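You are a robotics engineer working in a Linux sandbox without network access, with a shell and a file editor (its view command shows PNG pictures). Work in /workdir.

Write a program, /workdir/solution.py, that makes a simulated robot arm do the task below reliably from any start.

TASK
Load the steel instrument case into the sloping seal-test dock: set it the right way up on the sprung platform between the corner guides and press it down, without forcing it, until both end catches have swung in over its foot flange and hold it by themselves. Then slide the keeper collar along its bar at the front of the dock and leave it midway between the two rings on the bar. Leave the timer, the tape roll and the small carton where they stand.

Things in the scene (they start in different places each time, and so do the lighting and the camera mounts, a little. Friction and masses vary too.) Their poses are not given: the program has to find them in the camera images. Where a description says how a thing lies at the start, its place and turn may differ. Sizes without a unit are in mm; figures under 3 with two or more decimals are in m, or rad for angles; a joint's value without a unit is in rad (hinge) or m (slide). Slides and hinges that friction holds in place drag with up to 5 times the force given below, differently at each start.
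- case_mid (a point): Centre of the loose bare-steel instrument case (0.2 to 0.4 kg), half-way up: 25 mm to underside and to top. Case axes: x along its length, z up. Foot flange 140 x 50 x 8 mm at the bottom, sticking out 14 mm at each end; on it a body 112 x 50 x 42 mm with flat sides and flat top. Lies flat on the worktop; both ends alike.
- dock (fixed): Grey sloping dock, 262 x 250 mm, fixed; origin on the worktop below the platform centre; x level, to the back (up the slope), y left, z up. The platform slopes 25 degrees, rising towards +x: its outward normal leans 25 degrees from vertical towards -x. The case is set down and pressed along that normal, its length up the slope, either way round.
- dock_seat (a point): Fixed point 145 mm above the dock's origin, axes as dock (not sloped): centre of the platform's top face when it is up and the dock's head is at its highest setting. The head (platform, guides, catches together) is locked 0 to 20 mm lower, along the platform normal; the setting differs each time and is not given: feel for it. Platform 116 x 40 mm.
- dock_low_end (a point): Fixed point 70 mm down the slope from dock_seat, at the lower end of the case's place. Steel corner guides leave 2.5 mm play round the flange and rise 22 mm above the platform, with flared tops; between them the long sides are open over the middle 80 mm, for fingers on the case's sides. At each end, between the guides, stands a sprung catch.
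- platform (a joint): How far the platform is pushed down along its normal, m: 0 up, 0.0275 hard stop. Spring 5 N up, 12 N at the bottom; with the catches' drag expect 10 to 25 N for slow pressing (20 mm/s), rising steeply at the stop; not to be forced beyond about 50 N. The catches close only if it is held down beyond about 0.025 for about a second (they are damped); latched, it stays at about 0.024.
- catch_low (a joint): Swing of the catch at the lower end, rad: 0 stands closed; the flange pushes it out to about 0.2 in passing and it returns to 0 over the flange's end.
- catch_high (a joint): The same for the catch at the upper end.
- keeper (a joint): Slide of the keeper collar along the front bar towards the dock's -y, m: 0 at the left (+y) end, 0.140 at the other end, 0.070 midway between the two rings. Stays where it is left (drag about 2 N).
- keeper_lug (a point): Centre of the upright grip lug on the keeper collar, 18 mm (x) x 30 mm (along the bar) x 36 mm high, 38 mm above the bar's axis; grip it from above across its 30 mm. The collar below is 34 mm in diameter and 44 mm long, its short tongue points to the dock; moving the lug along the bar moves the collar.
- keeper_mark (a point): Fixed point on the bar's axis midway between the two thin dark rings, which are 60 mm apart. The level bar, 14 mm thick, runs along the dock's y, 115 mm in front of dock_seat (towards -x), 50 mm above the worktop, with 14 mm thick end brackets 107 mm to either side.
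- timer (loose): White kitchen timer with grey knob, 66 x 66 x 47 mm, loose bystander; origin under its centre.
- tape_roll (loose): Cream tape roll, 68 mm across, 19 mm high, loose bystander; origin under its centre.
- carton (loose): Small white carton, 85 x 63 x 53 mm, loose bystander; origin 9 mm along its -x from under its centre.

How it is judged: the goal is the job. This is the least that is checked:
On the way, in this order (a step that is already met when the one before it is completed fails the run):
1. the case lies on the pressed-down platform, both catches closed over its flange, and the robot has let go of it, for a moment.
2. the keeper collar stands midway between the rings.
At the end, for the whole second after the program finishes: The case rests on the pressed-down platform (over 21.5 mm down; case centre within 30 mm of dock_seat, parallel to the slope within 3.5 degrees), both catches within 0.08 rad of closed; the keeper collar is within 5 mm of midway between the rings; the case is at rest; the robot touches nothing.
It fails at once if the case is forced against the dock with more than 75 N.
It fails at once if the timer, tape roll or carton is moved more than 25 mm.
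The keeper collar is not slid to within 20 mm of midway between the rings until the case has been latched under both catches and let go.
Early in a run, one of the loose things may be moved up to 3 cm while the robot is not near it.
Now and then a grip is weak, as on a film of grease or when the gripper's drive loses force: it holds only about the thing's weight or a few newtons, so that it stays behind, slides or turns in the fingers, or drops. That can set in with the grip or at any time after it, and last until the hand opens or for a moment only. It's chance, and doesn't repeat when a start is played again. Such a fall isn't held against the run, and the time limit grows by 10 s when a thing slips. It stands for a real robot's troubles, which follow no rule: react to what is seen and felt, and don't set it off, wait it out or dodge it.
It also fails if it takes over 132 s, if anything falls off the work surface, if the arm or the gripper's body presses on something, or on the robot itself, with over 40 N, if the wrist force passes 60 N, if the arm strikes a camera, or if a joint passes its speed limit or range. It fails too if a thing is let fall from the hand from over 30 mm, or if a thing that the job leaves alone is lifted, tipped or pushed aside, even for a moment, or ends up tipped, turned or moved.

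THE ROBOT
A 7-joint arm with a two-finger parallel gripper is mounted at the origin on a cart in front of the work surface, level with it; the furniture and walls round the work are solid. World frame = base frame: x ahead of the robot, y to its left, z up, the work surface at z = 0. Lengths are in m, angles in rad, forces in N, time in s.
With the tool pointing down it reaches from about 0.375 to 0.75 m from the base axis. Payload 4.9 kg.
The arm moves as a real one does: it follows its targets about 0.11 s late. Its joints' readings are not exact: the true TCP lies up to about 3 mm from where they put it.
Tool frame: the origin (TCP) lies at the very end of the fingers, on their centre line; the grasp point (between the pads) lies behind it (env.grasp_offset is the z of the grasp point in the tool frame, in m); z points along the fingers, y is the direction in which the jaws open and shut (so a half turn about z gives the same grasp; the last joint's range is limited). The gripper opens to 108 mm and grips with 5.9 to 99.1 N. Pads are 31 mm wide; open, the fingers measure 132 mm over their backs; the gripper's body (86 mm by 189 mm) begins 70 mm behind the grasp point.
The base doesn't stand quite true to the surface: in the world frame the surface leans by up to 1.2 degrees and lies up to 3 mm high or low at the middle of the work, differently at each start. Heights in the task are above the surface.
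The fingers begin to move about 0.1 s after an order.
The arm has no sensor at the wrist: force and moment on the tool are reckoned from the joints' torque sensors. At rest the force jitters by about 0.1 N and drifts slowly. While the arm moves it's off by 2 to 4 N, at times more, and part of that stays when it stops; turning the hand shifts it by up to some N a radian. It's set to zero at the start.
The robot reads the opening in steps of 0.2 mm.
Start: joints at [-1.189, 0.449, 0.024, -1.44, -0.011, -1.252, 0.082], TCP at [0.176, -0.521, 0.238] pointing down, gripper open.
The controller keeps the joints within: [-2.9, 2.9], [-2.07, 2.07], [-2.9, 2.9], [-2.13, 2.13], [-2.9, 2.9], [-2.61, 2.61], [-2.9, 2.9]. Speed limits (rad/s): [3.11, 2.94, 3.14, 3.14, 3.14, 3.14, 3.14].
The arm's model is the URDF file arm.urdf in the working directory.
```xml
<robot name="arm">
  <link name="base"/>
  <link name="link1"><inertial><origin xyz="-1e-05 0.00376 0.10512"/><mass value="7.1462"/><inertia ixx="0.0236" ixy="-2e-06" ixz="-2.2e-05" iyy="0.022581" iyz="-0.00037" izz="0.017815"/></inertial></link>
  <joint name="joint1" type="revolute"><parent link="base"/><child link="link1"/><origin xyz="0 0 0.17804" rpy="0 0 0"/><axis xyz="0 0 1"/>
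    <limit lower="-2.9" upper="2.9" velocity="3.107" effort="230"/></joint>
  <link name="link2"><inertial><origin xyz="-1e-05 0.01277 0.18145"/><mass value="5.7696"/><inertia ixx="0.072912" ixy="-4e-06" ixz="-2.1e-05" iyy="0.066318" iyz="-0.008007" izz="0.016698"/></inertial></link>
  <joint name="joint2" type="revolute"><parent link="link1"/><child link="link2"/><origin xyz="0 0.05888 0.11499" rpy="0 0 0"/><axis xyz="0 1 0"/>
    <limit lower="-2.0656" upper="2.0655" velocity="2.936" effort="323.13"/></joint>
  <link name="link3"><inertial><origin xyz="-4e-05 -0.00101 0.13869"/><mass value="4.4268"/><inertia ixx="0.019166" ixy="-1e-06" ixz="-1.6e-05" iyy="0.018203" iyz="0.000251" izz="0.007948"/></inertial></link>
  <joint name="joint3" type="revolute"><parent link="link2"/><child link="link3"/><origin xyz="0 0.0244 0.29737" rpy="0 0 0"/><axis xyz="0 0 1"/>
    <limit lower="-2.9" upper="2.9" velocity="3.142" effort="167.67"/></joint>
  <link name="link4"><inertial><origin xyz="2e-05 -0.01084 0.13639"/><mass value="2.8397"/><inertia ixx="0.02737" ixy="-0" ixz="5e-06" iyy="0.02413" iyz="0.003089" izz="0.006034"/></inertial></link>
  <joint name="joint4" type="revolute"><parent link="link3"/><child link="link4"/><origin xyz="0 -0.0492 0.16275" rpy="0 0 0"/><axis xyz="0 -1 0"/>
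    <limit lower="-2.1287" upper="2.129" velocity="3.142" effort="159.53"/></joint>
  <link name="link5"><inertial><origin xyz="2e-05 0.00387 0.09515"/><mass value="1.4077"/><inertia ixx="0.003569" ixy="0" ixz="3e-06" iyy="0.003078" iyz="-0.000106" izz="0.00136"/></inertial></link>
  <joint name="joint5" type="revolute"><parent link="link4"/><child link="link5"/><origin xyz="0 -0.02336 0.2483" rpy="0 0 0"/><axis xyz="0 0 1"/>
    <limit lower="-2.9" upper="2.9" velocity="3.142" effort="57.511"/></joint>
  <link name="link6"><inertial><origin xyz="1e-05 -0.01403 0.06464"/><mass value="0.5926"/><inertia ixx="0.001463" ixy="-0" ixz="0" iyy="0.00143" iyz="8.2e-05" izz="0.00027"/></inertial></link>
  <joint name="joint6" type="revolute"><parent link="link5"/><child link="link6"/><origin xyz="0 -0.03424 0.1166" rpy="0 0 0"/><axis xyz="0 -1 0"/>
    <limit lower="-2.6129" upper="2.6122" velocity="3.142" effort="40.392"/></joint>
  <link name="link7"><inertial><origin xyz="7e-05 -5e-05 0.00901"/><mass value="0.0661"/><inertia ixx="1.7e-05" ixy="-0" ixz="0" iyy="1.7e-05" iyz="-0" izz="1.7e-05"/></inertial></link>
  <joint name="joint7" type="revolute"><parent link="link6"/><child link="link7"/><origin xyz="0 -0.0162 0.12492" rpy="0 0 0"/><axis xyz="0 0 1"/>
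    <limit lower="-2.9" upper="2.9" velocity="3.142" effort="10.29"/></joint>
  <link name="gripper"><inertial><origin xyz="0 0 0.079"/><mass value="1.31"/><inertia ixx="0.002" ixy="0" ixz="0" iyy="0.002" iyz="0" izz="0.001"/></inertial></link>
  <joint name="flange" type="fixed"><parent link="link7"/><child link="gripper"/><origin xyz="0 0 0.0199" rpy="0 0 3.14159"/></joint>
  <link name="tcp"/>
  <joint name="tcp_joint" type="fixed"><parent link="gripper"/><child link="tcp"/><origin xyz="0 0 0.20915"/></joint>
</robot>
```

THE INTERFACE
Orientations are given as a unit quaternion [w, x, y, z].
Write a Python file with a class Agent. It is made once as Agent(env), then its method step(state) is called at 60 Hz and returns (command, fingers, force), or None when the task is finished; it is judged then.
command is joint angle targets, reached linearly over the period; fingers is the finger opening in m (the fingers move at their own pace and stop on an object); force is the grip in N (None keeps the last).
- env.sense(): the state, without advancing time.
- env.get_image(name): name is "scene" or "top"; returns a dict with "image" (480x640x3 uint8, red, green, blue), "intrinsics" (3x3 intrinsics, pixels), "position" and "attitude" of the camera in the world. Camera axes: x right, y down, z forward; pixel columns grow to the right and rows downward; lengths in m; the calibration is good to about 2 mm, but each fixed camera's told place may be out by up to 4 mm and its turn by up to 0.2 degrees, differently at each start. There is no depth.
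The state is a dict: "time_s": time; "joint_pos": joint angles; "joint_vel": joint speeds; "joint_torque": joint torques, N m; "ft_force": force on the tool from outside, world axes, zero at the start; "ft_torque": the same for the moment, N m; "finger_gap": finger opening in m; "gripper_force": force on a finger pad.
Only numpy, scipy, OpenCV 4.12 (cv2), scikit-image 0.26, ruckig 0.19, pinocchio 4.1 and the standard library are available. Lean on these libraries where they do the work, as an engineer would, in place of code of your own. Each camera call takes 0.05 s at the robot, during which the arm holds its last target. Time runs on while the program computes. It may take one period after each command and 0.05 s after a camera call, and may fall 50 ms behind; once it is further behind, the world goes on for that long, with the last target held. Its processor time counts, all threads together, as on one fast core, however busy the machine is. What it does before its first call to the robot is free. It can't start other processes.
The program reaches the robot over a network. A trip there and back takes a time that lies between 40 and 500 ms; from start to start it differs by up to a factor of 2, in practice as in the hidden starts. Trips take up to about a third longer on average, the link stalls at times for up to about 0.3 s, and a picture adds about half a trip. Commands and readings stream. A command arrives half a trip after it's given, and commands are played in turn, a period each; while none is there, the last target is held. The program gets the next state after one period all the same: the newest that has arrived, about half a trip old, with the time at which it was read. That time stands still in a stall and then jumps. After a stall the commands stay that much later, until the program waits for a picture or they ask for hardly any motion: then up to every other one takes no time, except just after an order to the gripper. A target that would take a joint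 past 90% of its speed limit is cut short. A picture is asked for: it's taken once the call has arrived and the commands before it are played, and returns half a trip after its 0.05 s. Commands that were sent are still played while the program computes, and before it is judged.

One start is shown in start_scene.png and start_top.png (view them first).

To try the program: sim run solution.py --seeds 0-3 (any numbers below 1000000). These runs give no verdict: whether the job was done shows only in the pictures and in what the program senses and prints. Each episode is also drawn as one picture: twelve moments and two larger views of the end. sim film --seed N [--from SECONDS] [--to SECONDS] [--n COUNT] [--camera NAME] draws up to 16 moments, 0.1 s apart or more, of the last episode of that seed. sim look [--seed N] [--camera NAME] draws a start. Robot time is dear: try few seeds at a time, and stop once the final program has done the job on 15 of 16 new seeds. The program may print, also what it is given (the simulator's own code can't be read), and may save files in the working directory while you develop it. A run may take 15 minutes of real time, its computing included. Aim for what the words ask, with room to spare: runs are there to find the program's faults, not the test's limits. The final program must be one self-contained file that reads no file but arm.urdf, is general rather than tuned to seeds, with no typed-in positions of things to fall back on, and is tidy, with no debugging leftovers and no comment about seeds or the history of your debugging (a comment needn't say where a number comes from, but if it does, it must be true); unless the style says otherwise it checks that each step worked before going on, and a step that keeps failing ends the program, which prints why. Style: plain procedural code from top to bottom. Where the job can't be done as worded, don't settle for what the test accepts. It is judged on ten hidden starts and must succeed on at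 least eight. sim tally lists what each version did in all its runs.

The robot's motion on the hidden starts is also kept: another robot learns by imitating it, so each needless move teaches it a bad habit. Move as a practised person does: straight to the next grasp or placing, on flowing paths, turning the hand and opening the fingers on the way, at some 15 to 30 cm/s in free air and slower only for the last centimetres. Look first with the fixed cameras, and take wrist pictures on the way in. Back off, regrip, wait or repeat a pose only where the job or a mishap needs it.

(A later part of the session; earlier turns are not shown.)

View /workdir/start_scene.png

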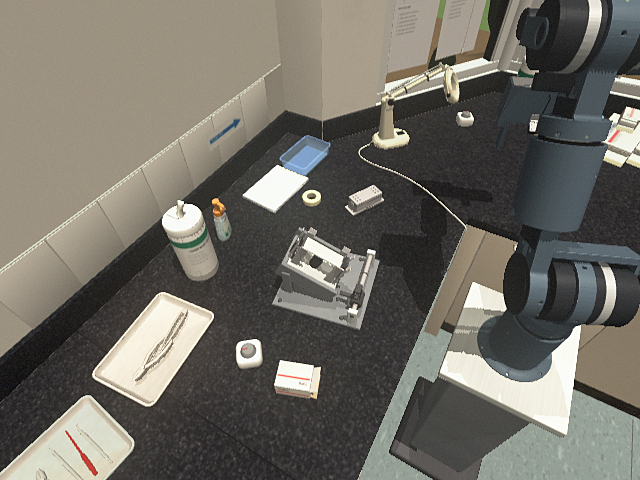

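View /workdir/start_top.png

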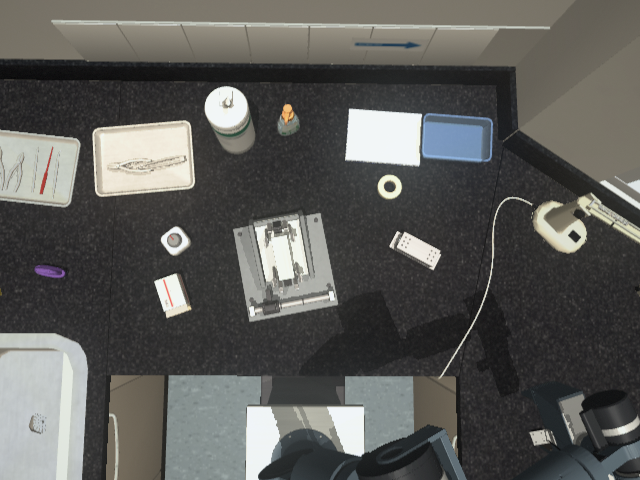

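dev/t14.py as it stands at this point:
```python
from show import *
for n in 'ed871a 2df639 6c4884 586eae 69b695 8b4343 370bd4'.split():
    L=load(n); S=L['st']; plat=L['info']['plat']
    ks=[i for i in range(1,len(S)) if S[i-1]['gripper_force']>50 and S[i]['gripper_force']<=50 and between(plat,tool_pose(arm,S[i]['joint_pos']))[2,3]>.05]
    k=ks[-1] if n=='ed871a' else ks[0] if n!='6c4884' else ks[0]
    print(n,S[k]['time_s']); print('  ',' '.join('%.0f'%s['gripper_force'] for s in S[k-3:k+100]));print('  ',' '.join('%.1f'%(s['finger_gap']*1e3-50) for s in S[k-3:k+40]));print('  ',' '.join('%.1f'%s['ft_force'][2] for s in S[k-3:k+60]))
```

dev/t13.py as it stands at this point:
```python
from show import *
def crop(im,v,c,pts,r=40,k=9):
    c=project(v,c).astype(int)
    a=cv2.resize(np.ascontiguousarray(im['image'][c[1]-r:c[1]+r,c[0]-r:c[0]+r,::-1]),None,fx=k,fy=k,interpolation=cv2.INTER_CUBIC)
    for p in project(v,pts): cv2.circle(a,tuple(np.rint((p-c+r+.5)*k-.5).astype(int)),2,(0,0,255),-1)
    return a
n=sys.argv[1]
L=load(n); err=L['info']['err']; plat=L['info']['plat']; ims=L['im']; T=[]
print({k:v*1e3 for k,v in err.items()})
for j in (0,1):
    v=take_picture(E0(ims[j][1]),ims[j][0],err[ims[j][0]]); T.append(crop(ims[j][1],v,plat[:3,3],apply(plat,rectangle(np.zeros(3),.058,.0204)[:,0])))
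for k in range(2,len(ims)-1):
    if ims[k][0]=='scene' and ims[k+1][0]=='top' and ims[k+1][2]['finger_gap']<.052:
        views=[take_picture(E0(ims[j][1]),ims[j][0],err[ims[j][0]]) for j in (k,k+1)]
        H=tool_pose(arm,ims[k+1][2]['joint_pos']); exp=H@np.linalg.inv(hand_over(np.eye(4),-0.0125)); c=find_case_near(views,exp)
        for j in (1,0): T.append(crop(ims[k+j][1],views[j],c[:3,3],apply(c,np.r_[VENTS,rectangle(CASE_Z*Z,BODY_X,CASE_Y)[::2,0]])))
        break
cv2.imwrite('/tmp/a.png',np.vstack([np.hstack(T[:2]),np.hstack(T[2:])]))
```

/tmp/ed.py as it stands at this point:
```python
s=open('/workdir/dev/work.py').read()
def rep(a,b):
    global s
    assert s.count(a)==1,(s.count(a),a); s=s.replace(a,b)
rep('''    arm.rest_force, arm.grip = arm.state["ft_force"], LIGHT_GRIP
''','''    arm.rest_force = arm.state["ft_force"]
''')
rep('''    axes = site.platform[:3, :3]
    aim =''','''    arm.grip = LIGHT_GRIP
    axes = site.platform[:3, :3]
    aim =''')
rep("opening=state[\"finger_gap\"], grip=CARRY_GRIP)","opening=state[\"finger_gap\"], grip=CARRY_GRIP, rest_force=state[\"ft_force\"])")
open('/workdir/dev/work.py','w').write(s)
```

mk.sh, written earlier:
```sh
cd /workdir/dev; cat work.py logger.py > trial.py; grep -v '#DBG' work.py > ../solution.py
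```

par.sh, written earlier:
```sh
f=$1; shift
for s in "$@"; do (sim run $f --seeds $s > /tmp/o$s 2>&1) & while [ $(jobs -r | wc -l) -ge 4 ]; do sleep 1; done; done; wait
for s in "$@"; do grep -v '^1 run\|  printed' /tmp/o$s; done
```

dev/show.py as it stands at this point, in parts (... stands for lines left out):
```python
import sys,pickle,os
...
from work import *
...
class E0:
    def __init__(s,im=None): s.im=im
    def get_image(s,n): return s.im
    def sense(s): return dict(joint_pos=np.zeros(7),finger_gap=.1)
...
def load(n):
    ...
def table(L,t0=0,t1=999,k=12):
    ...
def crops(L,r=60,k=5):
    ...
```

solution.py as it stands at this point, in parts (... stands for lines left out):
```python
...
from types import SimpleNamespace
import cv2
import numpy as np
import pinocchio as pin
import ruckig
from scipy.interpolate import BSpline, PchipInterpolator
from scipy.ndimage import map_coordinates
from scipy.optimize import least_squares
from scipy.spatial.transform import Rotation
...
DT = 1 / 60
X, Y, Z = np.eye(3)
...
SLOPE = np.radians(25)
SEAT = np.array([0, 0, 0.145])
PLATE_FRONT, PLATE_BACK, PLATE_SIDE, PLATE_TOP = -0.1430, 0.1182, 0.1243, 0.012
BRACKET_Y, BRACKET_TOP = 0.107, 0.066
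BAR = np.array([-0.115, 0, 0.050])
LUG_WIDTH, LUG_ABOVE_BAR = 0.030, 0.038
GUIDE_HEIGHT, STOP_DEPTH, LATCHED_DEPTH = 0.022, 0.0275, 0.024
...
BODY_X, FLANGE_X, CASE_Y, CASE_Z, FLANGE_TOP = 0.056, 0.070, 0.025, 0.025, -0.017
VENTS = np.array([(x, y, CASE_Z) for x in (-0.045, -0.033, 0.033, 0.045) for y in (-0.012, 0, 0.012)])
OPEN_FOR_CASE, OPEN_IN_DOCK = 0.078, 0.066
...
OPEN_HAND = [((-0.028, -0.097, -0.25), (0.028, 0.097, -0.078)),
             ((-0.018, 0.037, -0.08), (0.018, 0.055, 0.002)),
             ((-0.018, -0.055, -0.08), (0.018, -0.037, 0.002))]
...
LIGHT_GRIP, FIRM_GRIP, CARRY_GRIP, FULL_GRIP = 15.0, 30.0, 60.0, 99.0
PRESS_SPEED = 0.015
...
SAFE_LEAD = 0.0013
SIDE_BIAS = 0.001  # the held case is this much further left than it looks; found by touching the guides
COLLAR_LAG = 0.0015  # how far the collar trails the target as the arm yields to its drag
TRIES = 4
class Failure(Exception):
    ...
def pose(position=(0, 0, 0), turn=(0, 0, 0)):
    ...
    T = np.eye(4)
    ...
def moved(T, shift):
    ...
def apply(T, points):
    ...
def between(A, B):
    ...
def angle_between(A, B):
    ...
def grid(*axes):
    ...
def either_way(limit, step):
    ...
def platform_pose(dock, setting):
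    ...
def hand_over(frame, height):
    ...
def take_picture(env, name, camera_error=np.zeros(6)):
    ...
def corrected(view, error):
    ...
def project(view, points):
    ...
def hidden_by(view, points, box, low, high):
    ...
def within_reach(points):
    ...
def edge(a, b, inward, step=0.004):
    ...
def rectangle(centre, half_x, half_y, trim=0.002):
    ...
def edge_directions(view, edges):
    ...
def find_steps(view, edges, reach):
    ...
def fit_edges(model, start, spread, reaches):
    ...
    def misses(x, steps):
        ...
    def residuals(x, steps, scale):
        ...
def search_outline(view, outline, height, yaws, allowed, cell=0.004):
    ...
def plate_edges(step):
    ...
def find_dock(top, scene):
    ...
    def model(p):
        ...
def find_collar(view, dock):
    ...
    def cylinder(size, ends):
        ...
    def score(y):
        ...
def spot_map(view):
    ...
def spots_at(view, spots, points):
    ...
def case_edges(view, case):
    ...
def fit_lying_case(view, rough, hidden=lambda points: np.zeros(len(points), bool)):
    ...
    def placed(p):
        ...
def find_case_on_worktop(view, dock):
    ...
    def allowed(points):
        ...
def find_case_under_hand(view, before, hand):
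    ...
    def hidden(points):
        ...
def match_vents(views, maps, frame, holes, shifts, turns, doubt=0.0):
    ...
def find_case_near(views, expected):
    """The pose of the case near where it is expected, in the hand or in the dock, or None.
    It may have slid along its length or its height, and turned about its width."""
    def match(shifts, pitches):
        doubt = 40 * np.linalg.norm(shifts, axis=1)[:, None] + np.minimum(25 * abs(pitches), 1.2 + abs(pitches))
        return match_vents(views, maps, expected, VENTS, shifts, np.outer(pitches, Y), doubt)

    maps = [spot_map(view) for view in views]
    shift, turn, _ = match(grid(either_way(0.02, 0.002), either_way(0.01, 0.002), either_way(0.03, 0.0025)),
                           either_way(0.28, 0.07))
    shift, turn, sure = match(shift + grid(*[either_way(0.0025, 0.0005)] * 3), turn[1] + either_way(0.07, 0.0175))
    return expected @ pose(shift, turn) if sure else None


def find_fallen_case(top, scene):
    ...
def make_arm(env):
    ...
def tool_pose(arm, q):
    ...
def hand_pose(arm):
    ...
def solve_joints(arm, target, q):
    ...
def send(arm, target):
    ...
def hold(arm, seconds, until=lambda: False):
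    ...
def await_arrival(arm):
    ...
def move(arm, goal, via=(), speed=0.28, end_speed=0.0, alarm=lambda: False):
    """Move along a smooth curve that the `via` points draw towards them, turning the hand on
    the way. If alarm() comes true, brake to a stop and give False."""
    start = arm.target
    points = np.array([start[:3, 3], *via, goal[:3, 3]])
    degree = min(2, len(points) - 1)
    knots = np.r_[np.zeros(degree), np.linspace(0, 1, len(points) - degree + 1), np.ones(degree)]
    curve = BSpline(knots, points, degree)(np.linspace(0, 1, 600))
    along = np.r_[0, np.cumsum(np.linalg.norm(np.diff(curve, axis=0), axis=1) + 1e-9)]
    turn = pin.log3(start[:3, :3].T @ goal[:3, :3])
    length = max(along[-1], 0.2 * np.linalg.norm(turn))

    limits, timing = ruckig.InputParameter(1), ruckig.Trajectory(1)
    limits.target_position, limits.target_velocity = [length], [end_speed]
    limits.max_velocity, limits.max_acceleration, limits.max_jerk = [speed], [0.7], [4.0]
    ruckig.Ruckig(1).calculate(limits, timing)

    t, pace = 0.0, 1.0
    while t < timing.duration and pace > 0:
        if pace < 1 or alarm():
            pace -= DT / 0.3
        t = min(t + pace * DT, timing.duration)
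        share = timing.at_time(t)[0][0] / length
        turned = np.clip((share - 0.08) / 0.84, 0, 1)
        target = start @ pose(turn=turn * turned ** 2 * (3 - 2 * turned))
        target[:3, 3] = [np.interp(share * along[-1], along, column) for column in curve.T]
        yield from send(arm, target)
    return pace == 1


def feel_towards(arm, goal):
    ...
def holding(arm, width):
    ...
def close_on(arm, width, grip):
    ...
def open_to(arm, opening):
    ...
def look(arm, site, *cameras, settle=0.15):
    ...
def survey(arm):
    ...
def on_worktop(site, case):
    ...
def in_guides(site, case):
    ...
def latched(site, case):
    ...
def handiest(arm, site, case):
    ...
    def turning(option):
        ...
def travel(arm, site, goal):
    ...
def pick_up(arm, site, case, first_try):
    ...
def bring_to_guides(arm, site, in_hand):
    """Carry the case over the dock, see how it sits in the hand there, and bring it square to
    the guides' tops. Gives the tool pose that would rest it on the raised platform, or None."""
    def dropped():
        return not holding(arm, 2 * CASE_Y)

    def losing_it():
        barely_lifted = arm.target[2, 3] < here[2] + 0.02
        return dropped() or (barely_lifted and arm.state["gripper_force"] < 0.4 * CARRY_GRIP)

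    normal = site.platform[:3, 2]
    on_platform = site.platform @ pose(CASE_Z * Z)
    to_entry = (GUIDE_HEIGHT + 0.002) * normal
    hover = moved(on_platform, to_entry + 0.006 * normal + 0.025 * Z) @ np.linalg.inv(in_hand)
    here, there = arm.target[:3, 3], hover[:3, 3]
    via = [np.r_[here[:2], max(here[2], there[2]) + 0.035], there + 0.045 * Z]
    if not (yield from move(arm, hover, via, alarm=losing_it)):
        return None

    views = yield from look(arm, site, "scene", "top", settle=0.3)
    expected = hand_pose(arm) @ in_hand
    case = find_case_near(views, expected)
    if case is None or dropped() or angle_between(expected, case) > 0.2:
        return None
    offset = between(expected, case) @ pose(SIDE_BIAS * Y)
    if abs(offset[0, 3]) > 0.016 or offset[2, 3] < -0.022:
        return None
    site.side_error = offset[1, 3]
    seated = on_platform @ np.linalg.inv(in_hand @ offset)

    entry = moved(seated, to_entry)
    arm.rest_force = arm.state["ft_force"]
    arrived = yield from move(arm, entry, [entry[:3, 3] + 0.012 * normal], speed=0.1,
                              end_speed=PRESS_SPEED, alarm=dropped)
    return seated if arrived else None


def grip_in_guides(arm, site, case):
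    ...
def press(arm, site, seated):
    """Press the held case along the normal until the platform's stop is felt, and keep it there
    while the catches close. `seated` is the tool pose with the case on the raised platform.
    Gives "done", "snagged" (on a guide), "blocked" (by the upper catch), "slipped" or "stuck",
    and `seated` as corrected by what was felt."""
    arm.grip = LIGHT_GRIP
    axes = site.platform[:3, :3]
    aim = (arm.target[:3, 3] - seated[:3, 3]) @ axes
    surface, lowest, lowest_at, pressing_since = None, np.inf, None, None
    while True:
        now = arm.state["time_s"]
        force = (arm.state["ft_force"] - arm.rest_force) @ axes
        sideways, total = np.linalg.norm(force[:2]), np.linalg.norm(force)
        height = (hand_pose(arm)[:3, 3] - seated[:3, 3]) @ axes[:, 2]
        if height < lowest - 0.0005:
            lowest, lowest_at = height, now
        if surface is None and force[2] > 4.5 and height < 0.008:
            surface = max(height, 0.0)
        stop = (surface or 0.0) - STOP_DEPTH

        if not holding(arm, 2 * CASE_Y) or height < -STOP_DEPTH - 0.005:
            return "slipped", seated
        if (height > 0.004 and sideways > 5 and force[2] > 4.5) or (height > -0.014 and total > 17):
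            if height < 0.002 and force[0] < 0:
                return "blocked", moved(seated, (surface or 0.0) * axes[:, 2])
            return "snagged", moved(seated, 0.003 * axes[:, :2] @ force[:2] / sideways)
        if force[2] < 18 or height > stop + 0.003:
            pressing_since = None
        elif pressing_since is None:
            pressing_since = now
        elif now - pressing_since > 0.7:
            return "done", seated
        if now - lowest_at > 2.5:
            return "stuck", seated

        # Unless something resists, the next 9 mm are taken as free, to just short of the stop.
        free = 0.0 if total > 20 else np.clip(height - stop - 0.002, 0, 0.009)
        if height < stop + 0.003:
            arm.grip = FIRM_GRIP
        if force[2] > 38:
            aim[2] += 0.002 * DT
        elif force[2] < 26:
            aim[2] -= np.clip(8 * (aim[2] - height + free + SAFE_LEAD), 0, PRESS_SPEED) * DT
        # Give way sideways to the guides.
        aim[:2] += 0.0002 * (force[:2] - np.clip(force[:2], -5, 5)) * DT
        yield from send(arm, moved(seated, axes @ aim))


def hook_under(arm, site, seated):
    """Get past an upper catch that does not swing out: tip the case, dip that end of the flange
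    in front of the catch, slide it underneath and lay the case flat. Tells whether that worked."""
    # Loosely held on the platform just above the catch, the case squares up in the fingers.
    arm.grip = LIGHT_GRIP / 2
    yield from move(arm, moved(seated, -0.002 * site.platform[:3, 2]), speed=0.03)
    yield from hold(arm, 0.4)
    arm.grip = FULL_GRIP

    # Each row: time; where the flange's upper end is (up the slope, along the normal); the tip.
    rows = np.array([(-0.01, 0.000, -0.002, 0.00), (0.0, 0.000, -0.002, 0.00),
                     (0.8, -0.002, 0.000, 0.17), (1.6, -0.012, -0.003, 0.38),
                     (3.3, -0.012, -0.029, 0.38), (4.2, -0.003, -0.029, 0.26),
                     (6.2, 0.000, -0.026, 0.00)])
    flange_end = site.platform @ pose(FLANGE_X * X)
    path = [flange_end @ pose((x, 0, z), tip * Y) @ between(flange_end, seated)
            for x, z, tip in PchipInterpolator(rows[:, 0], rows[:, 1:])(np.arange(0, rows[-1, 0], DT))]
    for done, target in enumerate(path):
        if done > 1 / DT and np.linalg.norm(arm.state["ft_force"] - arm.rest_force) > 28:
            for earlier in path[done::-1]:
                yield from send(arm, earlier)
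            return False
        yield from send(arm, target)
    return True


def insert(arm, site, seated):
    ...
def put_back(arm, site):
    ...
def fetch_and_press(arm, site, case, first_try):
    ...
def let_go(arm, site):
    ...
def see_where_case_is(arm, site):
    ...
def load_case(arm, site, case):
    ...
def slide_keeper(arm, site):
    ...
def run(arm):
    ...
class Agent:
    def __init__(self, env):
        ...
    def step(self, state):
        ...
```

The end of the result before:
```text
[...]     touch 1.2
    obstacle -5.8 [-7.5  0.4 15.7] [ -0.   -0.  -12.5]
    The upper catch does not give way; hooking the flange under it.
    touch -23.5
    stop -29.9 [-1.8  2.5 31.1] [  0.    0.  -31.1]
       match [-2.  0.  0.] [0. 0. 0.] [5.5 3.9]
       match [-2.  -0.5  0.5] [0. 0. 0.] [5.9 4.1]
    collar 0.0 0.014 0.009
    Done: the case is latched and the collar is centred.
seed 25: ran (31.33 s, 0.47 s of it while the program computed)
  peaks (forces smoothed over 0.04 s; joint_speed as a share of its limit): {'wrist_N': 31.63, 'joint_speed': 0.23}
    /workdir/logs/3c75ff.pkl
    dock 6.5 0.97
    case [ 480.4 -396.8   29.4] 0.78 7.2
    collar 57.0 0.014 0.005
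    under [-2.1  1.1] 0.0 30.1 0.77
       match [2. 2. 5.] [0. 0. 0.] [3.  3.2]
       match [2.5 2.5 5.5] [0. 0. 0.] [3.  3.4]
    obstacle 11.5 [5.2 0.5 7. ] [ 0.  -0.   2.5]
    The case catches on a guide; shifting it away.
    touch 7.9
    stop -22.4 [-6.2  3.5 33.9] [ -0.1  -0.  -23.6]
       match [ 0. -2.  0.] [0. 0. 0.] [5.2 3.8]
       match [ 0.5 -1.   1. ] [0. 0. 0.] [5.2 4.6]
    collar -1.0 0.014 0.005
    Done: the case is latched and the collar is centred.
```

```bash
cd /workdir && cat > dev/t14.py <<'E'
from show import *
for n in sys.argv[1:]:
    L=load(n); S=L['st']; plat=L['info']['plat']
    k=[i for i in range(1,len(S)) if S[i-1]['gripper_force']>50 and S[i]['gripper_force']<=50 and between(plat,tool_pose(arm,S[i]['joint_pos']))[2,3]<.05][0]
    print(n,S[k]['time_s']); print('  ',' '.join('%.1f'%s['ft_force'][2] for s in S[k-60:k]));print('  ',' '.join('%.1f'%s['ft_force'][2] for s in S[k:k+60]))
E
python3 dev/t14.py 3c75ff c21d96; python3 dev/show.py 3c75ff 10 19 12; python3 dev/t13.py 3c75ff
```

View /tmp/a.png

```text
Traceback (most recent call last):
  File "/workdir/dev/t14.py", line 1, in <module>
    from show import *
  File "/workdir/dev/show.py", line 9, in <module>
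    arm=make_arm(E0())
  File "/workdir/dev/work.py", line 449, in make_arm
    opening=state["finger_gap"], grip=CARRY_GRIP, rest_force=state["ft_force"])
                                                             ~~~~~^^^^^^^^^^^^
KeyError: 'ft_force'
Traceback (most recent call last):
  File "/workdir/dev/show.py", line 9, in <module>
    arm=make_arm(E0())
  File "/workdir/dev/work.py", line 449, in make_arm
    opening=state["finger_gap"], grip=CARRY_GRIP, rest_force=state["ft_force"])
                                                             ~~~~~^^^^^^^^^^^^
KeyError: 'ft_force'
Traceback (most recent call last):
  File "/workdir/dev/t13.py", line 1, in <module>
    from show import *
  File "/workdir/dev/show.py", line 9, in <module>
    arm=make_arm(E0())
  File "/workdir/dev/work.py", line 449, in make_arm
    opening=state["finger_gap"], grip=CARRY_GRIP, rest_force=state["ft_force"])
                                                             ~~~~~^^^^^^^^^^^^
KeyError: 'ft_force'
```

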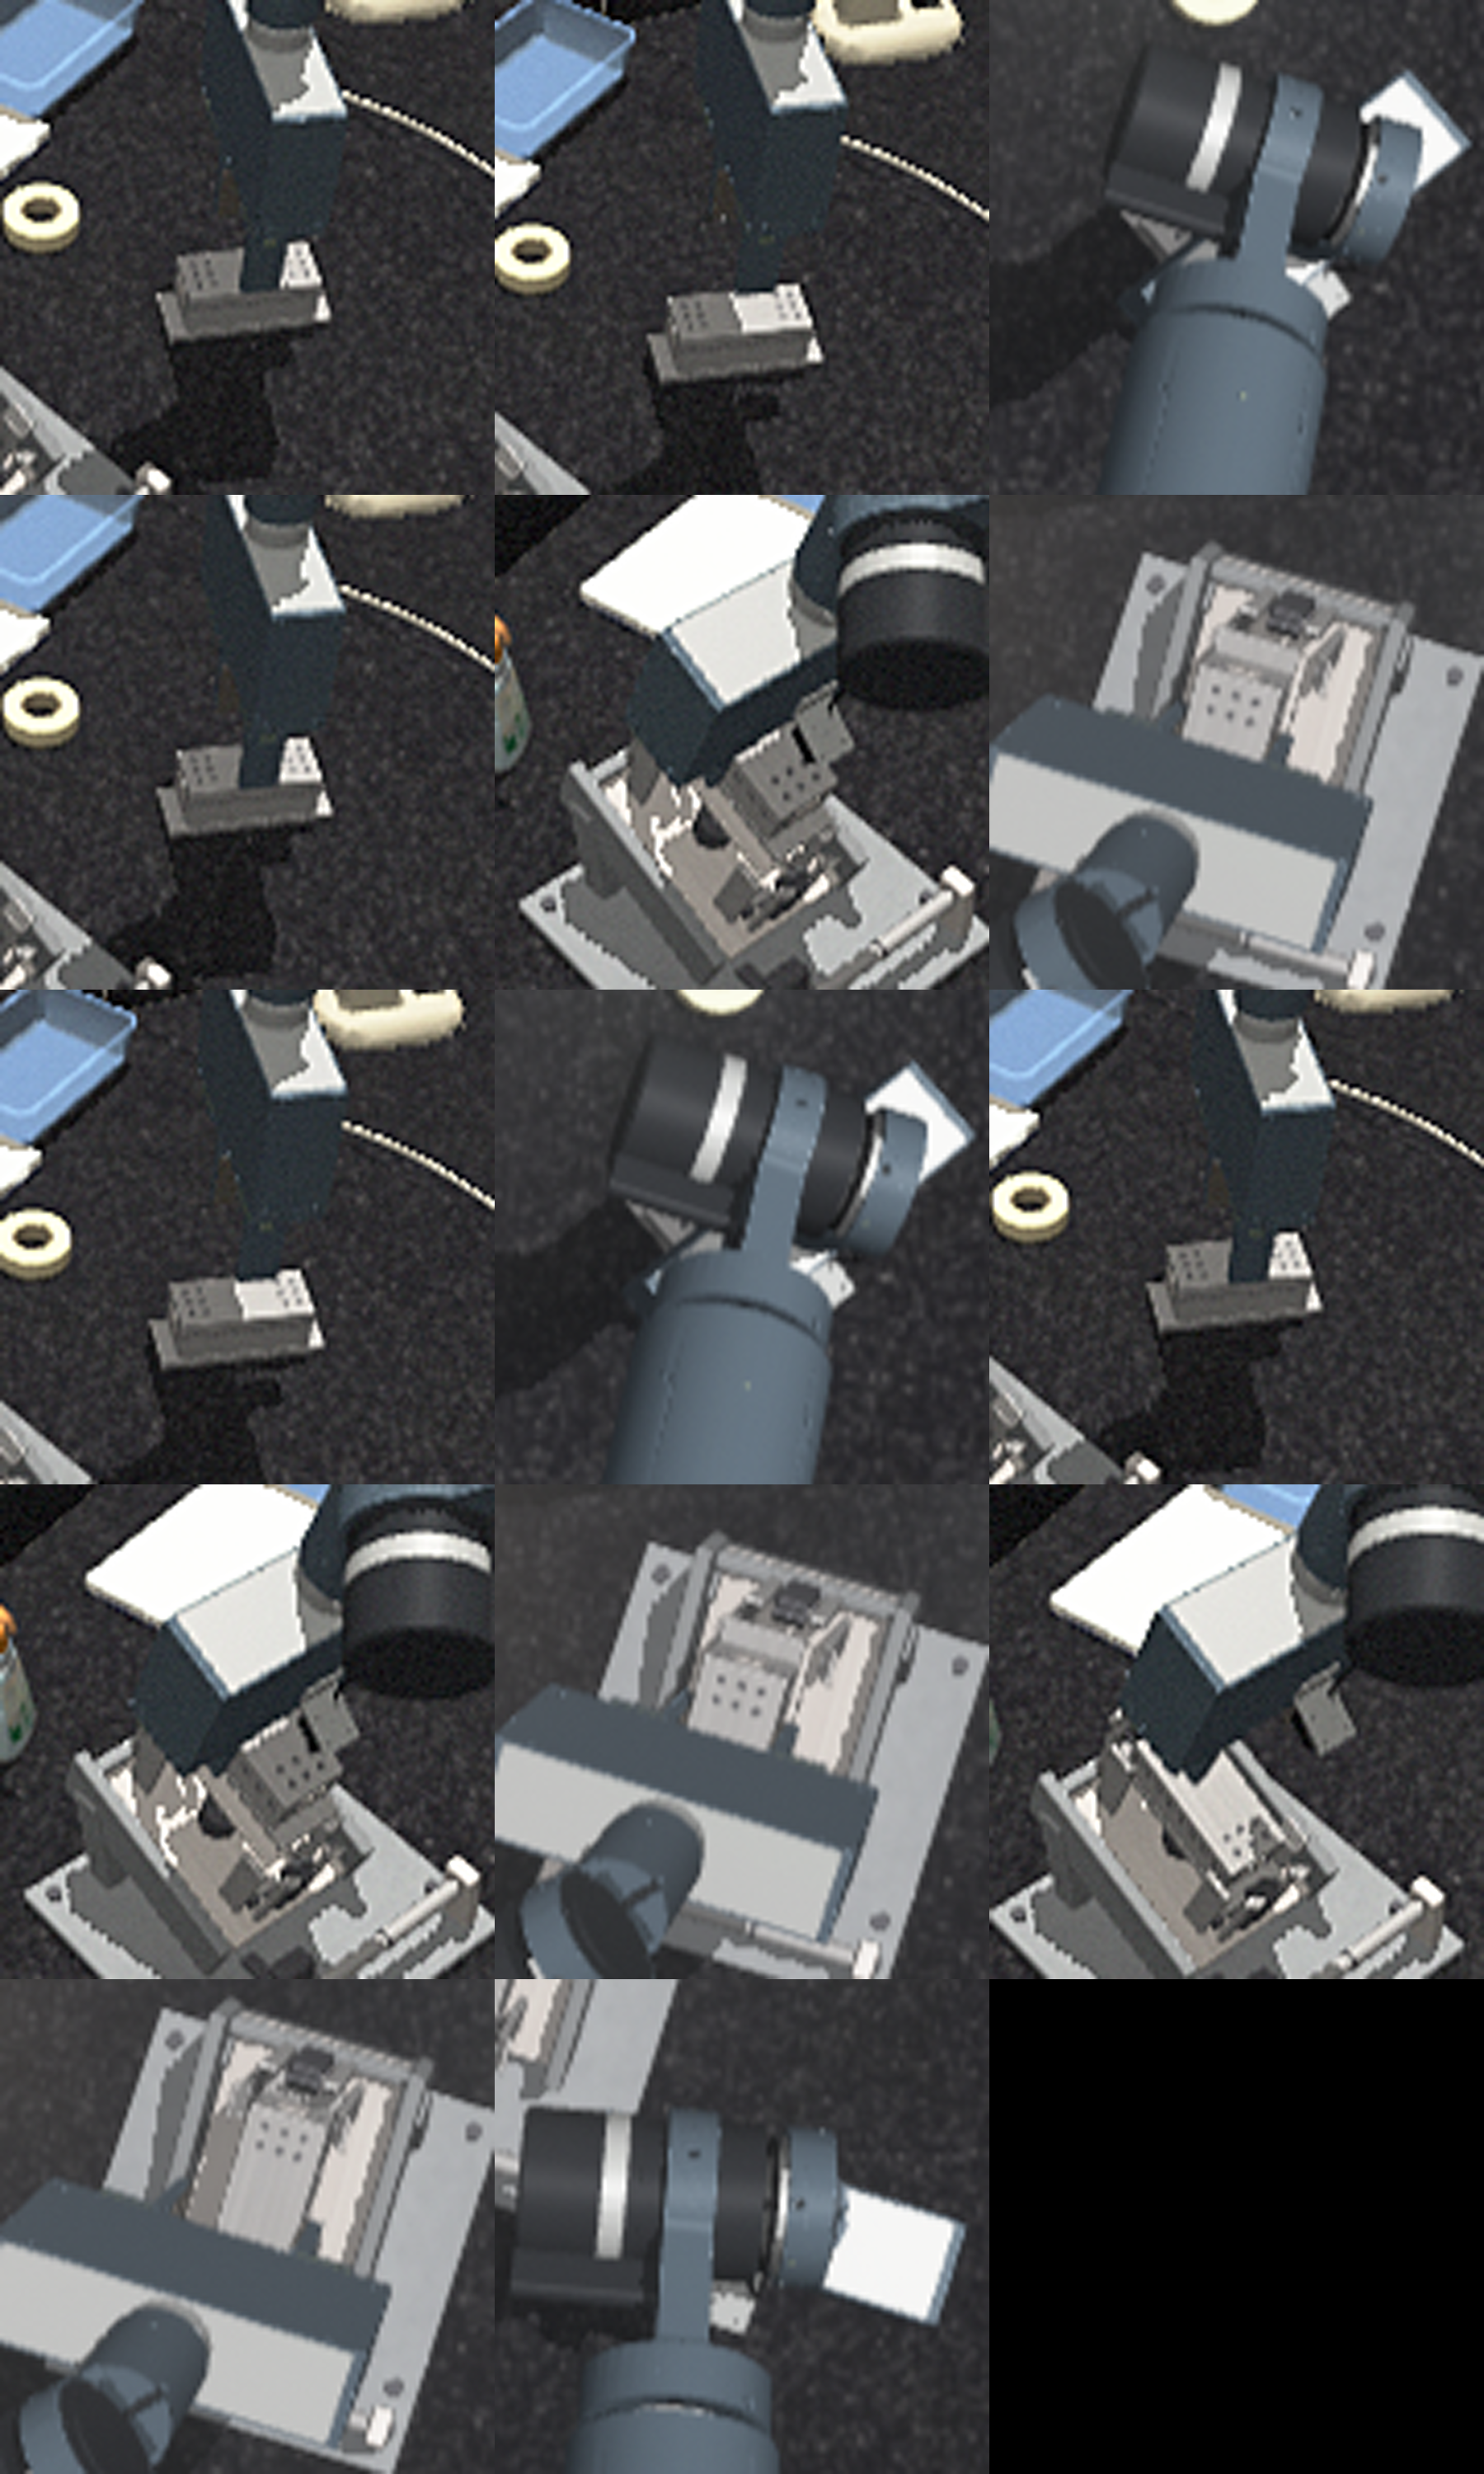

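```bash
cd /workdir && sed -i 's/finger_gap=.1)/finger_gap=.1,ft_force=np.zeros(3))/' dev/show.py; python3 dev/t14.py 3c75ff c21d96; python3 dev/show.py 3c75ff 10 19 12; python3 dev/t13.py 3c75ff
```

View /tmp/a.png

```text
3c75ff 11.1333
   0.0 -0.0 -0.0 -0.0 0.0 0.1 -0.1 0.1 -0.0 -0.0 0.0 -0.2 -0.0 -0.0 -0.0 0.0 -0.1 -0.0 -0.1 -0.2 -0.1 -0.2 -0.4 -0.9 -0.4 -0.7 -0.7 -0.7 -0.7 -0.2 0.0 0.5 0.5 1.1 1.2 1.0 1.2 2.5 2.5 2.1 1.3 1.4 0.4 0.9 0.6 0.3 0.5 0.3 0.5 0.3 -0.2 -0.4 -0.7 -0.7 -0.7 -0.7 -0.7 -0.7 -0.7 -0.6
   0.2 0.5 0.8 0.7 0.5 0.9 0.6 1.0 1.5 1.3 -2.1 1.1 0.8 0.2 0.6 0.6 0.5 0.3 0.9 0.6 0.5 0.4 -0.1 0.5 0.4 0.5 -0.1 0.2 0.5 0.3 0.4 0.7 1.1 0.7 0.7 0.6 0.3 0.0 -0.1 -0.7 -0.6 -0.5 -0.3 -0.3 -0.0 -0.4 -0.6 -0.6 -0.3 -0.4 -0.3 -0.3 0.0 0.7 0.8 1.0 1.2 1.2 1.4 1.4
c21d96 10.475
   -1.7 -0.9 -2.0 -0.5 -0.5 -0.5 -0.4 -0.4 -0.5 -0.4 -0.4 -0.4 -0.3 -0.4 -0.4 -0.3 -0.4 -0.5 -0.3 -0.4 -0.5 -0.5 -0.4 -0.3 -0.2 -0.3 -0.3 -0.0 -0.0 -0.0 -0.0 -0.1 -0.3 -0.1 0.6 0.5 0.1 0.1 -0.3 0.4 0.4 0.4 1.1 0.5 0.5 0.2 -1.4 -0.1 0.1 -0.2 -1.0 -1.5 -1.4 -1.4 -1.4 -2.0 -1.3 -1.1 -1.5 -1.2
   -0.8 -1.5 -1.0 -0.7 -0.6 -1.0 -0.7 -1.1 -1.0 -0.8 -1.0 -1.0 -0.8 -0.6 -0.8 -0.7 -0.8 -0.7 -0.2 0.4 0.6 0.2 -0.2 -0.4 -0.1 -0.8 -0.5 -0.1 -0.5 -0.5 -1.2 -1.0 -1.0 -0.3 -0.5 -0.1 0.4 0.1 -0.2 -0.2 0.4 0.0 0.0 -0.6 -0.7 -0.8 -0.6 -0.5 -0.4 -0.2 -0.2 -0.5 -0.6 -0.4 -0.4 -0.2 -0.6 -0.8 -0.8 -0.5
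 396 10.12 [ 9.6 -0.3 65.5] [10.1 -0.1 66.4] F [-0.3  0.0  0.1] M [-1.5  8.4  0.4] gap 49.8 60
 408 10.33 [ 3.0 -2.0 52.3] [10.1 -0.1 66.4] F [-0.4 -0.1  0.1] M [-1.5  8.3  0.3] gap 49.8 60
 420 10.54 [-2.2 -3.4 35.7] [10.1 -0.1 66.4] F [-0.4 -0.2  0.1] M [-1.3  8.3  0.3] gap 49.8 60
 432 10.69 [-2.5 -3.5 32.0] [ 9.5 -0.3 65.0] F [-1.6  0.7  0.8] M [-2.2  6.3 -0.7] gap 49.8 60
 444 10.88 [-2.5 -3.5 32.0] [ 4.0 -2.0 54.0] F [-1.0 -0.0  0.9] M [-1.9  7.7 -0.0] gap 49.8 60
 456 11.11 [-2.5 -3.5 30.0] [-3.3 -3.4 34.3] F [-1.0  0.5 -0.3] M [-2.6  8.3  0.1] gap 49.8 60
 468 11.23 [-2.5 -3.5 27.0] [-3.1 -3.1 31.6] F [-1.2  0.5  1.2] M [-3.0  7.4 -0.2] gap 50.0 15
 480 11.54 [-2.5 -3.5 24.0] [-2.5 -3.1 31.8] F [-1.2  0.3  1.5] M [-2.5  7.3 -0.2] gap 50.0 15
 492 11.72 [-2.5 -3.5 21.3] [-2.2 -3.5 30.2] F [0.5 0.4 0.2] M [-2.0  9.3  0.9] gap 50.0 15
 504 11.95 [-2.5 -3.5 18.5] [-2.8 -3.9 27.1] F [-1.1 -0.1  0.1] M [-1.3  7.3 -0.2] gap 50.0 15
 516 12.13 [-2.5 -3.5 15.6] [-2.4 -3.8 24.3] F [-1.1 -0.1  1.3] M [-1.6  3.8 -0.7] gap 50.0 15
 528 12.30 [-2.5 -3.5 13.2] [-1.6 -3.7 22.2] F [0.7 0.4 5.6] M [-1.6  1.9 -0.7] gap 50.0 15
 540 12.48 [-2.5 -3.5 10.7] [-1.0 -3.6 20.0] F [ 4.6 -0.6  6.6] M [-0.8 -2.5  0.6] gap 50.0 15
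 552 12.74 [-1.9 -3.4 14.5] [-0.1 -3.7 16.7] F [ 4.6  1.7 16.6] M [-1.6 -3.4 -0.2] gap 50.0 15
 564 12.94 [ 0.1 -3.2 27.5] [ 0.3 -3.7 14.4] F [ 5.0  1.5 19.0] M [ 0.7 -4.3 -0.3] gap 50.0 15
 576 13.13 [ 0.5 -3.2 30.0] [ 0.7 -3.7 12.3] F [ 4.5  1.5 19.6] M [ 1.9 -7.1 -1.3] gap 50.0 15
 588 13.35 [ 0.5 -3.2 30.0] [-0.2 -3.6 15.1] F [ 1.4 -0.9  3.5] M [-2.4 -2.4  0.6] gap 50.0 15
 600 13.51 [ 0.5 -3.2 30.0] [-0.9 -3.0 25.0] F [-0.6  0.4 -1.7] M [-0.3  8.3  0.2] gap 50.0 15
 612 13.75 [ 0.5 -3.2 28.8] [-0.0 -3.1 29.9] F [-1.5  0.4 -1.3] M [-1.0  7.1 -0.3] gap 50.0 15
 624 13.93 [ 0.5 -3.2 25.8] [ 0.2 -3.2 30.0] F [-2.4  0.7 -1.0] M [-1.7  5.5 -1.2] gap 50.0 15
 636 14.03 [ 0.5 -3.2 22.7] [ 0.4 -3.2 30.1] F [-2.7  1.0 -1.2] M [-2.0  5.3 -1.2] gap 50.0 15
 648 14.35 [ 0.5 -3.2 19.8] [ 0.3 -3.3 27.1] F [-1.7  0.2  0.4] M [-1.9  6.5 -0.6] gap 50.0 15
 660 14.56 [ 0.5 -3.2 16.8] [ 0.4 -3.3 25.5] F [-1.8  0.3  1.1] M [-2.4  6.4 -0.7] gap 50.0 15
 672 14.75 [ 0.5 -3.2 14.3] [ 0.4 -3.2 22.7] F [-1.6  1.0 -0.0] M [-2.6  6.7 -0.5] gap 50.0 15
 684 14.88 [ 0.5 -3.2 11.6] [ 0.4 -3.2 20.8] F [-1.0  0.5  0.5] M [-2.3  7.6 -0.1] gap 50.0 15
 696 15.12 [ 0.5 -3.2  9.0] [ 0.8 -3.3 17.4] F [-1.3  0.5  4.6] M [-2.0  5.8 -0.2] gap 50.0 15
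 708 15.26 [ 0.5 -3.2  6.6] [ 0.8 -3.3 15.7] F [-1.5  0.9  6.6] M [-3.5  5.1 -0.2] gap 50.0 15
 720 15.55 [ 0.5 -3.2  3.7] [ 0.2 -3.3 11.5] F [-2.1  0.2  7.2] M [-2.8  8.3  0.2] gap 50.0 15
 732 15.72 [ 0.5 -3.2  0.7] [ 0.7 -3.2  9.4] F [-1.5  0.4  7.9] M [-3.0  7.5  0.3] gap 50.0 15
 744 15.90 [ 0.5 -3.2 -1.8] [ 0.5 -3.2  7.1] F [-1.8  0.6  7.3] M [-2.5  7.3  0.1] gap 50.0 15
 756 16.15 [ 0.5 -3.2 -4.8] [ 0.5 -3.2  3.8] F [-2.3  1.1  9.5] M [-3.4  7.0 -0.1] gap 50.0 15
 768 16.33 [ 0.5 -3.2 -7.7] [ 0.6 -3.2  1.1] F [-2.8  0.5 10.7] M [-2.3  6.5 -0.5] gap 50.0 15
 780 16.56 [  0.5  -3.2 -10.1] [ 0.6 -3.2 -1.9] F [-3.3  0.4  8.7] M [-2.4  6.0 -0.7] gap 50.0 15
 792 16.70 [  0.5  -3.2 -10.7] [ 0.6 -3.2 -4.0] F [-2.2  1.0 10.5] M [-4.1  6.8 -0.2] gap 50.0 15
 804 16.94 [  0.5  -3.2 -10.9] [ 0.6 -3.2 -7.5] F [-2.8  0.8  9.7] M [-2.3  6.4 -0.4] gap 50.0 15
 816 17.11 [  0.5  -3.2 -10.9] [ 0.6 -3.2 -9.6] F [-1.5  0.6  8.7] M [-2.5  7.2  0.3] gap 50.0 15
 828 17.34 [  0.5  -3.2 -11.6] [  0.7  -3.2 -10.7] F [-2.2  1.3 11.5] M [-3.2  7.0 -0.0] gap 50.0 15
 840 17.52 [  0.5  -3.2 -12.0] [  0.6  -3.2 -10.8] F [-2.1  1.2 11.4] M [-2.9  7.4 -0.0] gap 49.8 30
 852 17.73 [  0.5  -3.2 -12.1] [  0.7  -3.2 -10.8] F [-2.2  1.0 11.5] M [-3.8  7.8  0.0] gap 49.8 30
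 864 17.95 [  0.5  -3.2 -12.6] [  0.7  -3.2 -11.7] F [-1.9  0.3 12.0] M [-3.1  7.4  0.1] gap 49.8 30
 876 18.12 [  0.5  -3.2 -13.0] [  0.7  -3.2 -11.9] F [-1.5  0.8 12.1] M [-3.4  8.2  0.4] gap 49.8 30
 888 18.33 [  0.5  -3.2 -13.2] [  0.7  -3.2 -12.0] F [-1.5  0.6 12.1] M [-3.3  8.4  0.4] gap 49.8 30
 900 18.52 [  0.5  -3.2 -13.6] [  0.7  -3.2 -12.5] F [-2.1  0.2 11.9] M [-2.4  7.4  0.1] gap 49.8 30
 912 18.74 [  0.5  -3.2 -14.1] [  0.7  -3.2 -13.0] F [-1.9  0.3 11.4] M [-2.0  7.7  0.2] gap 49.8 30
 924 18.91 [  0.5  -3.2 -14.3] [  0.6  -3.2 -13.1] F [-1.7  0.0 11.6] M [-1.8  7.9  0.3] gap 49.8 30
{'top': array([-1.8,  2.0,  1.8,  0.8,  1.0, -0.7]), 'scene': array([ 1.8, -2.0, -2.0,  0.5, -0.5,  1.0])}
   match [2.0 2.0 5.0] [0.0 0.0 0.0] [3.0 2.9]
   match [2.5 2.5 4.5] [0.0 0.0 0.0] [3.0 3.4]
```

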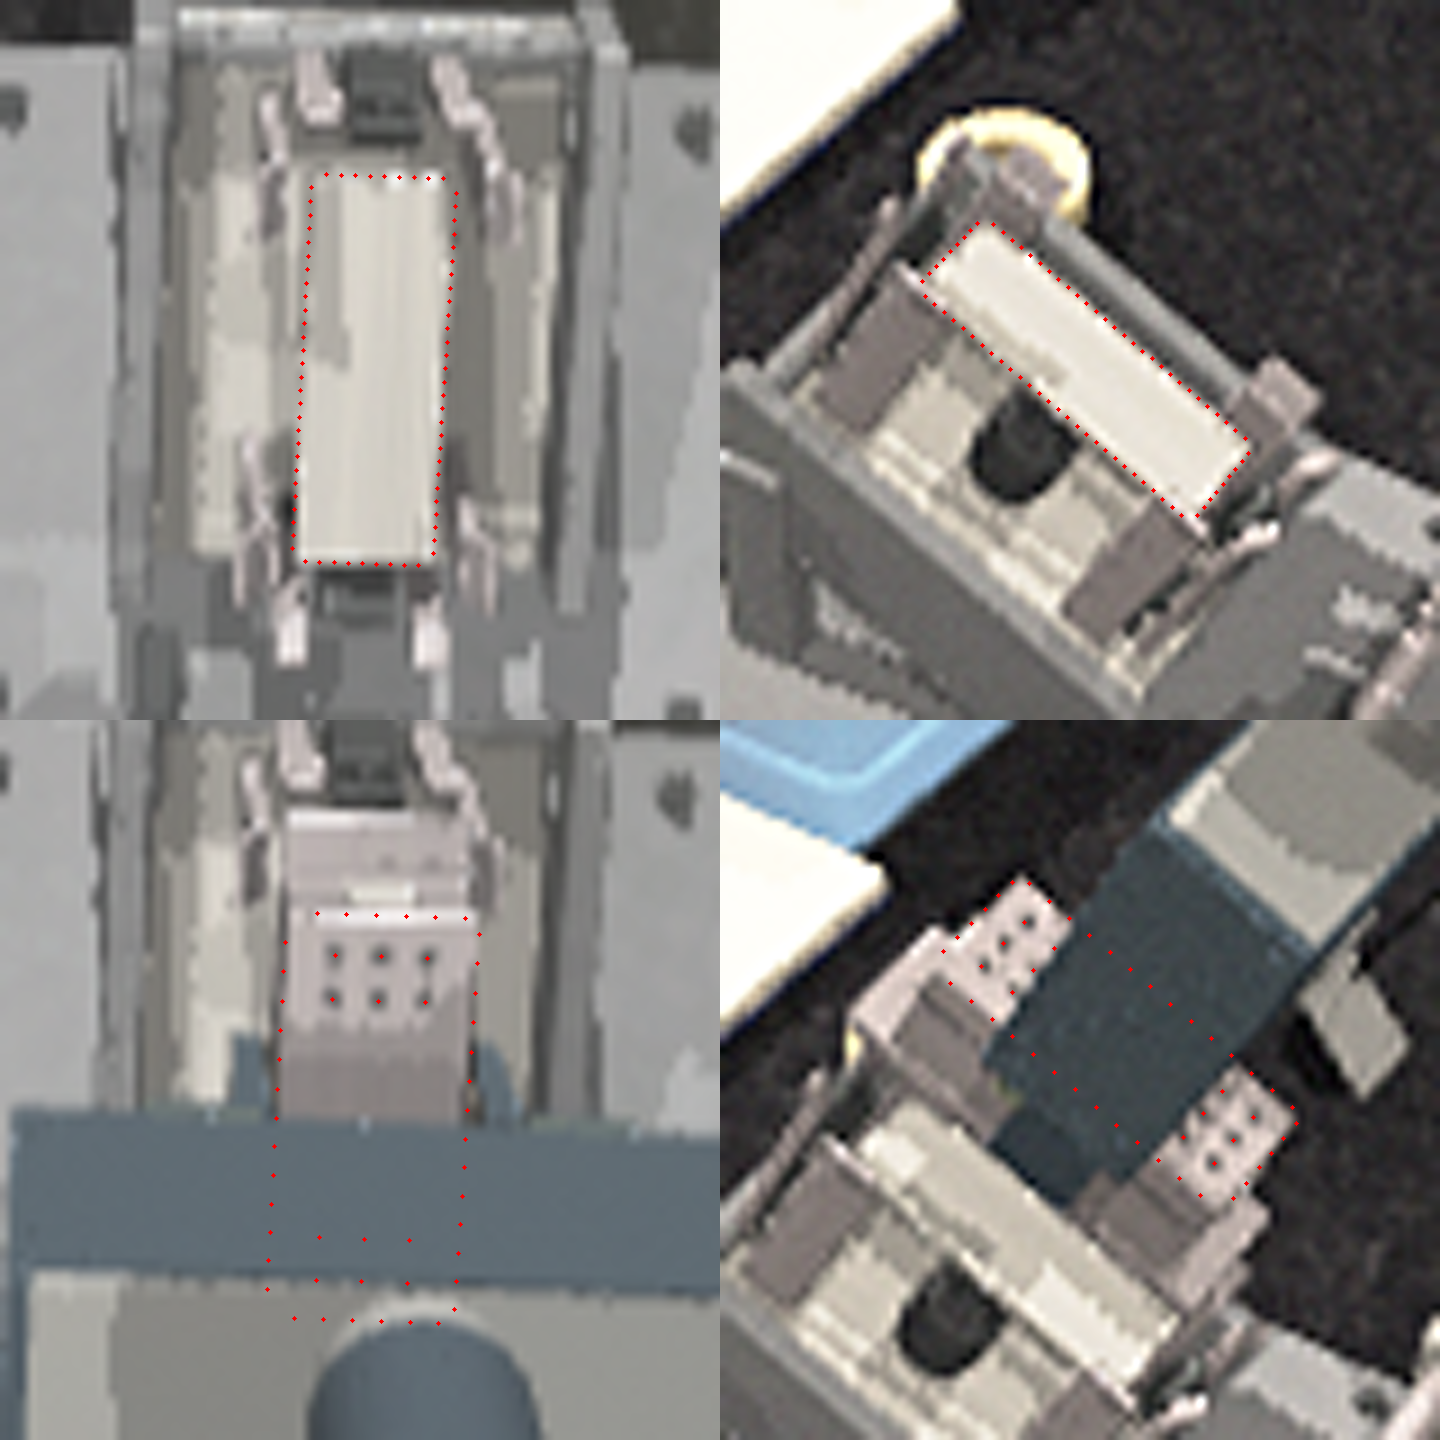

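```bash
cd /workdir && cat > /tmp/ed.py <<'E'
s=open('/workdir/dev/work.py').read()
def rep(a,b):
    global s
    assert s.count(a)==1,(s.count(a),a); s=s.replace(a,b)
rep('''    views = yield from look(arm, site, "scene", "top", settle=0.3)
''','''    # The case can shift as the grip is eased, so that comes before the pictures.
    arm.grip = LIGHT_GRIP
    views = yield from look(arm, site, "scene", "top", settle=0.4)
''')
rep('''    arm.grip = LIGHT_GRIP
    axes = site.platform[:3, :3]
    aim = (arm.target[:3, 3] - seated[:3, 3]) @ axes
    surface, lowest, lowest_at, pressing_since = None, np.inf, None, None
''','''    axes = site.platform[:3, :3]
    aim = (arm.target[:3, 3] - seated[:3, 3]) @ axes
    start_height = aim[2]
    surface, lowest, lowest_at, pressing_since = None, np.inf, None, None
''')
rep('''        free = 0.0 if total > 20 else np.clip(height - stop - 0.002, 0, 0.009)
''','''        free_to = min(height, start_height)
        if total < 20:
            free_to -= np.clip(free_to - stop - 0.002, 0, 0.009)
''')
rep("aim[2] - height + free + SAFE_LEAD","aim[2] - free_to + SAFE_LEAD")
rep('''        yield from send(arm, target)
    return True
''','''        yield from send(arm, target)
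    arm.grip = LIGHT_GRIP
    return True
''')
rep('''    shift, turn, sure = match(shift + grid(*[either_way(0.0025, 0.0005)] * 3), turn[1] + either_way(0.07, 0.0175))''',
'''    shift, turn, sure = match(shift + grid(*[either_way(0.0025, 0.0005)] * 3),
                              turn[1] + either_way(0.07, 0.0175))''')
rep('''        if (height > 0.004 and sideways > 5 and force[2] > 4.5) or (height > -0.014 and total > 17):
''','''        on_flare = height > 0.004 and sideways > 5 and force[2] > 4.5
        if on_flare or (height > -0.014 and total > 17):
''')
rep('''    # Each row: time; where the flange's upper end is (up the slope, along the normal); the tip.
''','''    # Each row: the time, the shift of the flange's upper end up the slope and along the normal,
    # and the case's tilt about that end. The first two rows make it start from rest.
''')
rep("pose((x, 0, z), tip * Y)","pose((x, 0, z), tilt * Y)"); rep("for x, z, tip in","for x, z, tilt in")
rep('''    for done, target in enumerate(path):
        if done > 1 / DT and np.linalg.norm(arm.state["ft_force"] - arm.rest_force) > 28:
            for earlier in path[done::-1]:''','''    for index, target in enumerate(path):
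        if index * DT > 1 and np.linalg.norm(arm.state["ft_force"] - arm.rest_force) > 28:
            for earlier in path[index::-1]:''')
open('/workdir/dev/work.py','w').write(s)
E
python3 /tmp/ed.py && sh dev/mk.sh && python3 -m pyflakes solution.py; bash dev/par.sh dev/trial.py 25 26 27 28 | grep -v 'drawn'
```

```text
seed 25: ran (27.86 s, 0.61 s of it while the program computed)
  peaks (forces smoothed over 0.04 s; joint_speed as a share of its limit): {'wrist_N': 31.31, 'joint_speed': 0.23}
    /workdir/logs/599cb6.pkl
    dock 6.5 0.97
    case [ 480.4 -396.8   29.4] 0.78 7.2
    collar 57.0 0.014 0.005
    under [-2.  1.] 0.0 30.2 0.78
       match [2. 2. 5.] [0. 0. 0.] [2.8 3.5]
       match [2. 2. 4.] [0. 0. 0.] [2.9 3.6]
    touch 0.5
    stop -27.0 [-5.7  4.7 31. ] [ -0.   -0.  -28.2]
       match [0.  0.  2.5] [0. 0. 0.] [5.5 4.1]
       match [ 0.  -1.   0.5] [0. 0. 0.] [5.6 4.8]
    collar -1.0 0.014 0.004
    Done: the case is latched and the collar is centred.
seed 26: ran (27.51 s, 0.63 s of it while the program computed)
  peaks (forces smoothed over 0.04 s; joint_speed as a share of its limit): {'wrist_N': 34.04, 'joint_speed': 0.62}
    /workdir/logs/3b07f5.pkl
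    dock 15.9 0.94
    case [ 472.9 -200.7   24.9] 0.89 6.2
    collar 61.0 0.013 0.008
    under [-2.3 -0.1] -0.2 29.1 0.94
       match [6. 4. 0.] [0. 0. 0.] [3.3 2.7]
       match [7.  5.  1.5] [0. 0. 0.] [3.5 3.7]
    touch 0.4
    stop -27.2 [-3.6  2.9 36. ] [  0.   -0.  -28.3]
       match [0. 0. 0.] [0. 0. 0.] [5.8 4.8]
       match [-0.5 -1.  -0.5] [0. 0. 0.] [6.  5.5]
    collar -1.0 0.011 0.005
    Done: the case is latched and the collar is centred.
seed 27: ran (27.51 s, 0.78 s of it while the program computed)
  peaks (forces smoothed over 0.04 s; joint_speed as a share of its limit): {'wrist_N': 31.33, 'joint_speed': 0.36}
    /workdir/logs/25b41d.pkl
    dock 7.2 0.95
    case [ 479.1 -128.8   22.7] 0.92 6.6
    collar 47.0 0.016 0.007
    under [ 19.4 -17.8] -0.0 27.4 0.85
       match [-2.   4.  -2.5] [0. 0. 0.] [3.1 3.8]
       match [-2.   4.5 -3.5] [0. 0. 0.] [3.4 3.9]
    touch -0.8
    stop -27.0 [-5.9 -0.  34.3] [ -0.    0.  -28.2]
       match [0. 0. 0.] [0. 0. 0.] [3.4 5.4]
       match [-0.5  0.   0. ] [0. 0. 0.] [3.5 5.6]
    collar 1.0 0.015 0.008
    Done: the case is latched and the collar is centred.
seed 28: ran (24.52 s, 0.69 s of it while the program computed)
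  peaks (forces smoothed over 0.04 s; joint_speed as a share of its limit): {'wrist_N': 34.85, 'joint_speed': 0.29}
    /workdir/logs/843537.pkl
    dock -1.6 0.96
    case [ 520.9 -281.4   25.2] 0.89 6.6
    collar 65.0 0.016 0.009
    under [-6.6  1.1] -0.2 31.2 0.84
       match [10.   4.   2.5] [0. 0. 0.] [4.  3.7]
       match [10.   5.   3.5] [0. 0. 0.] [4.  4.1]
    touch 4.0
    stop -23.5 [-5.   2.4 37.8] [ -0.   -0.  -24.7]
       match [0.  0.  2.5] [0. 0. 0.] [6.7 5.1]
       match [ 0. -1.  2.] [0. 0. 0.] [6.9 5.8]
    collar 0.0 0.018 0.009
    Done: the case is latched and the collar is centred.
```

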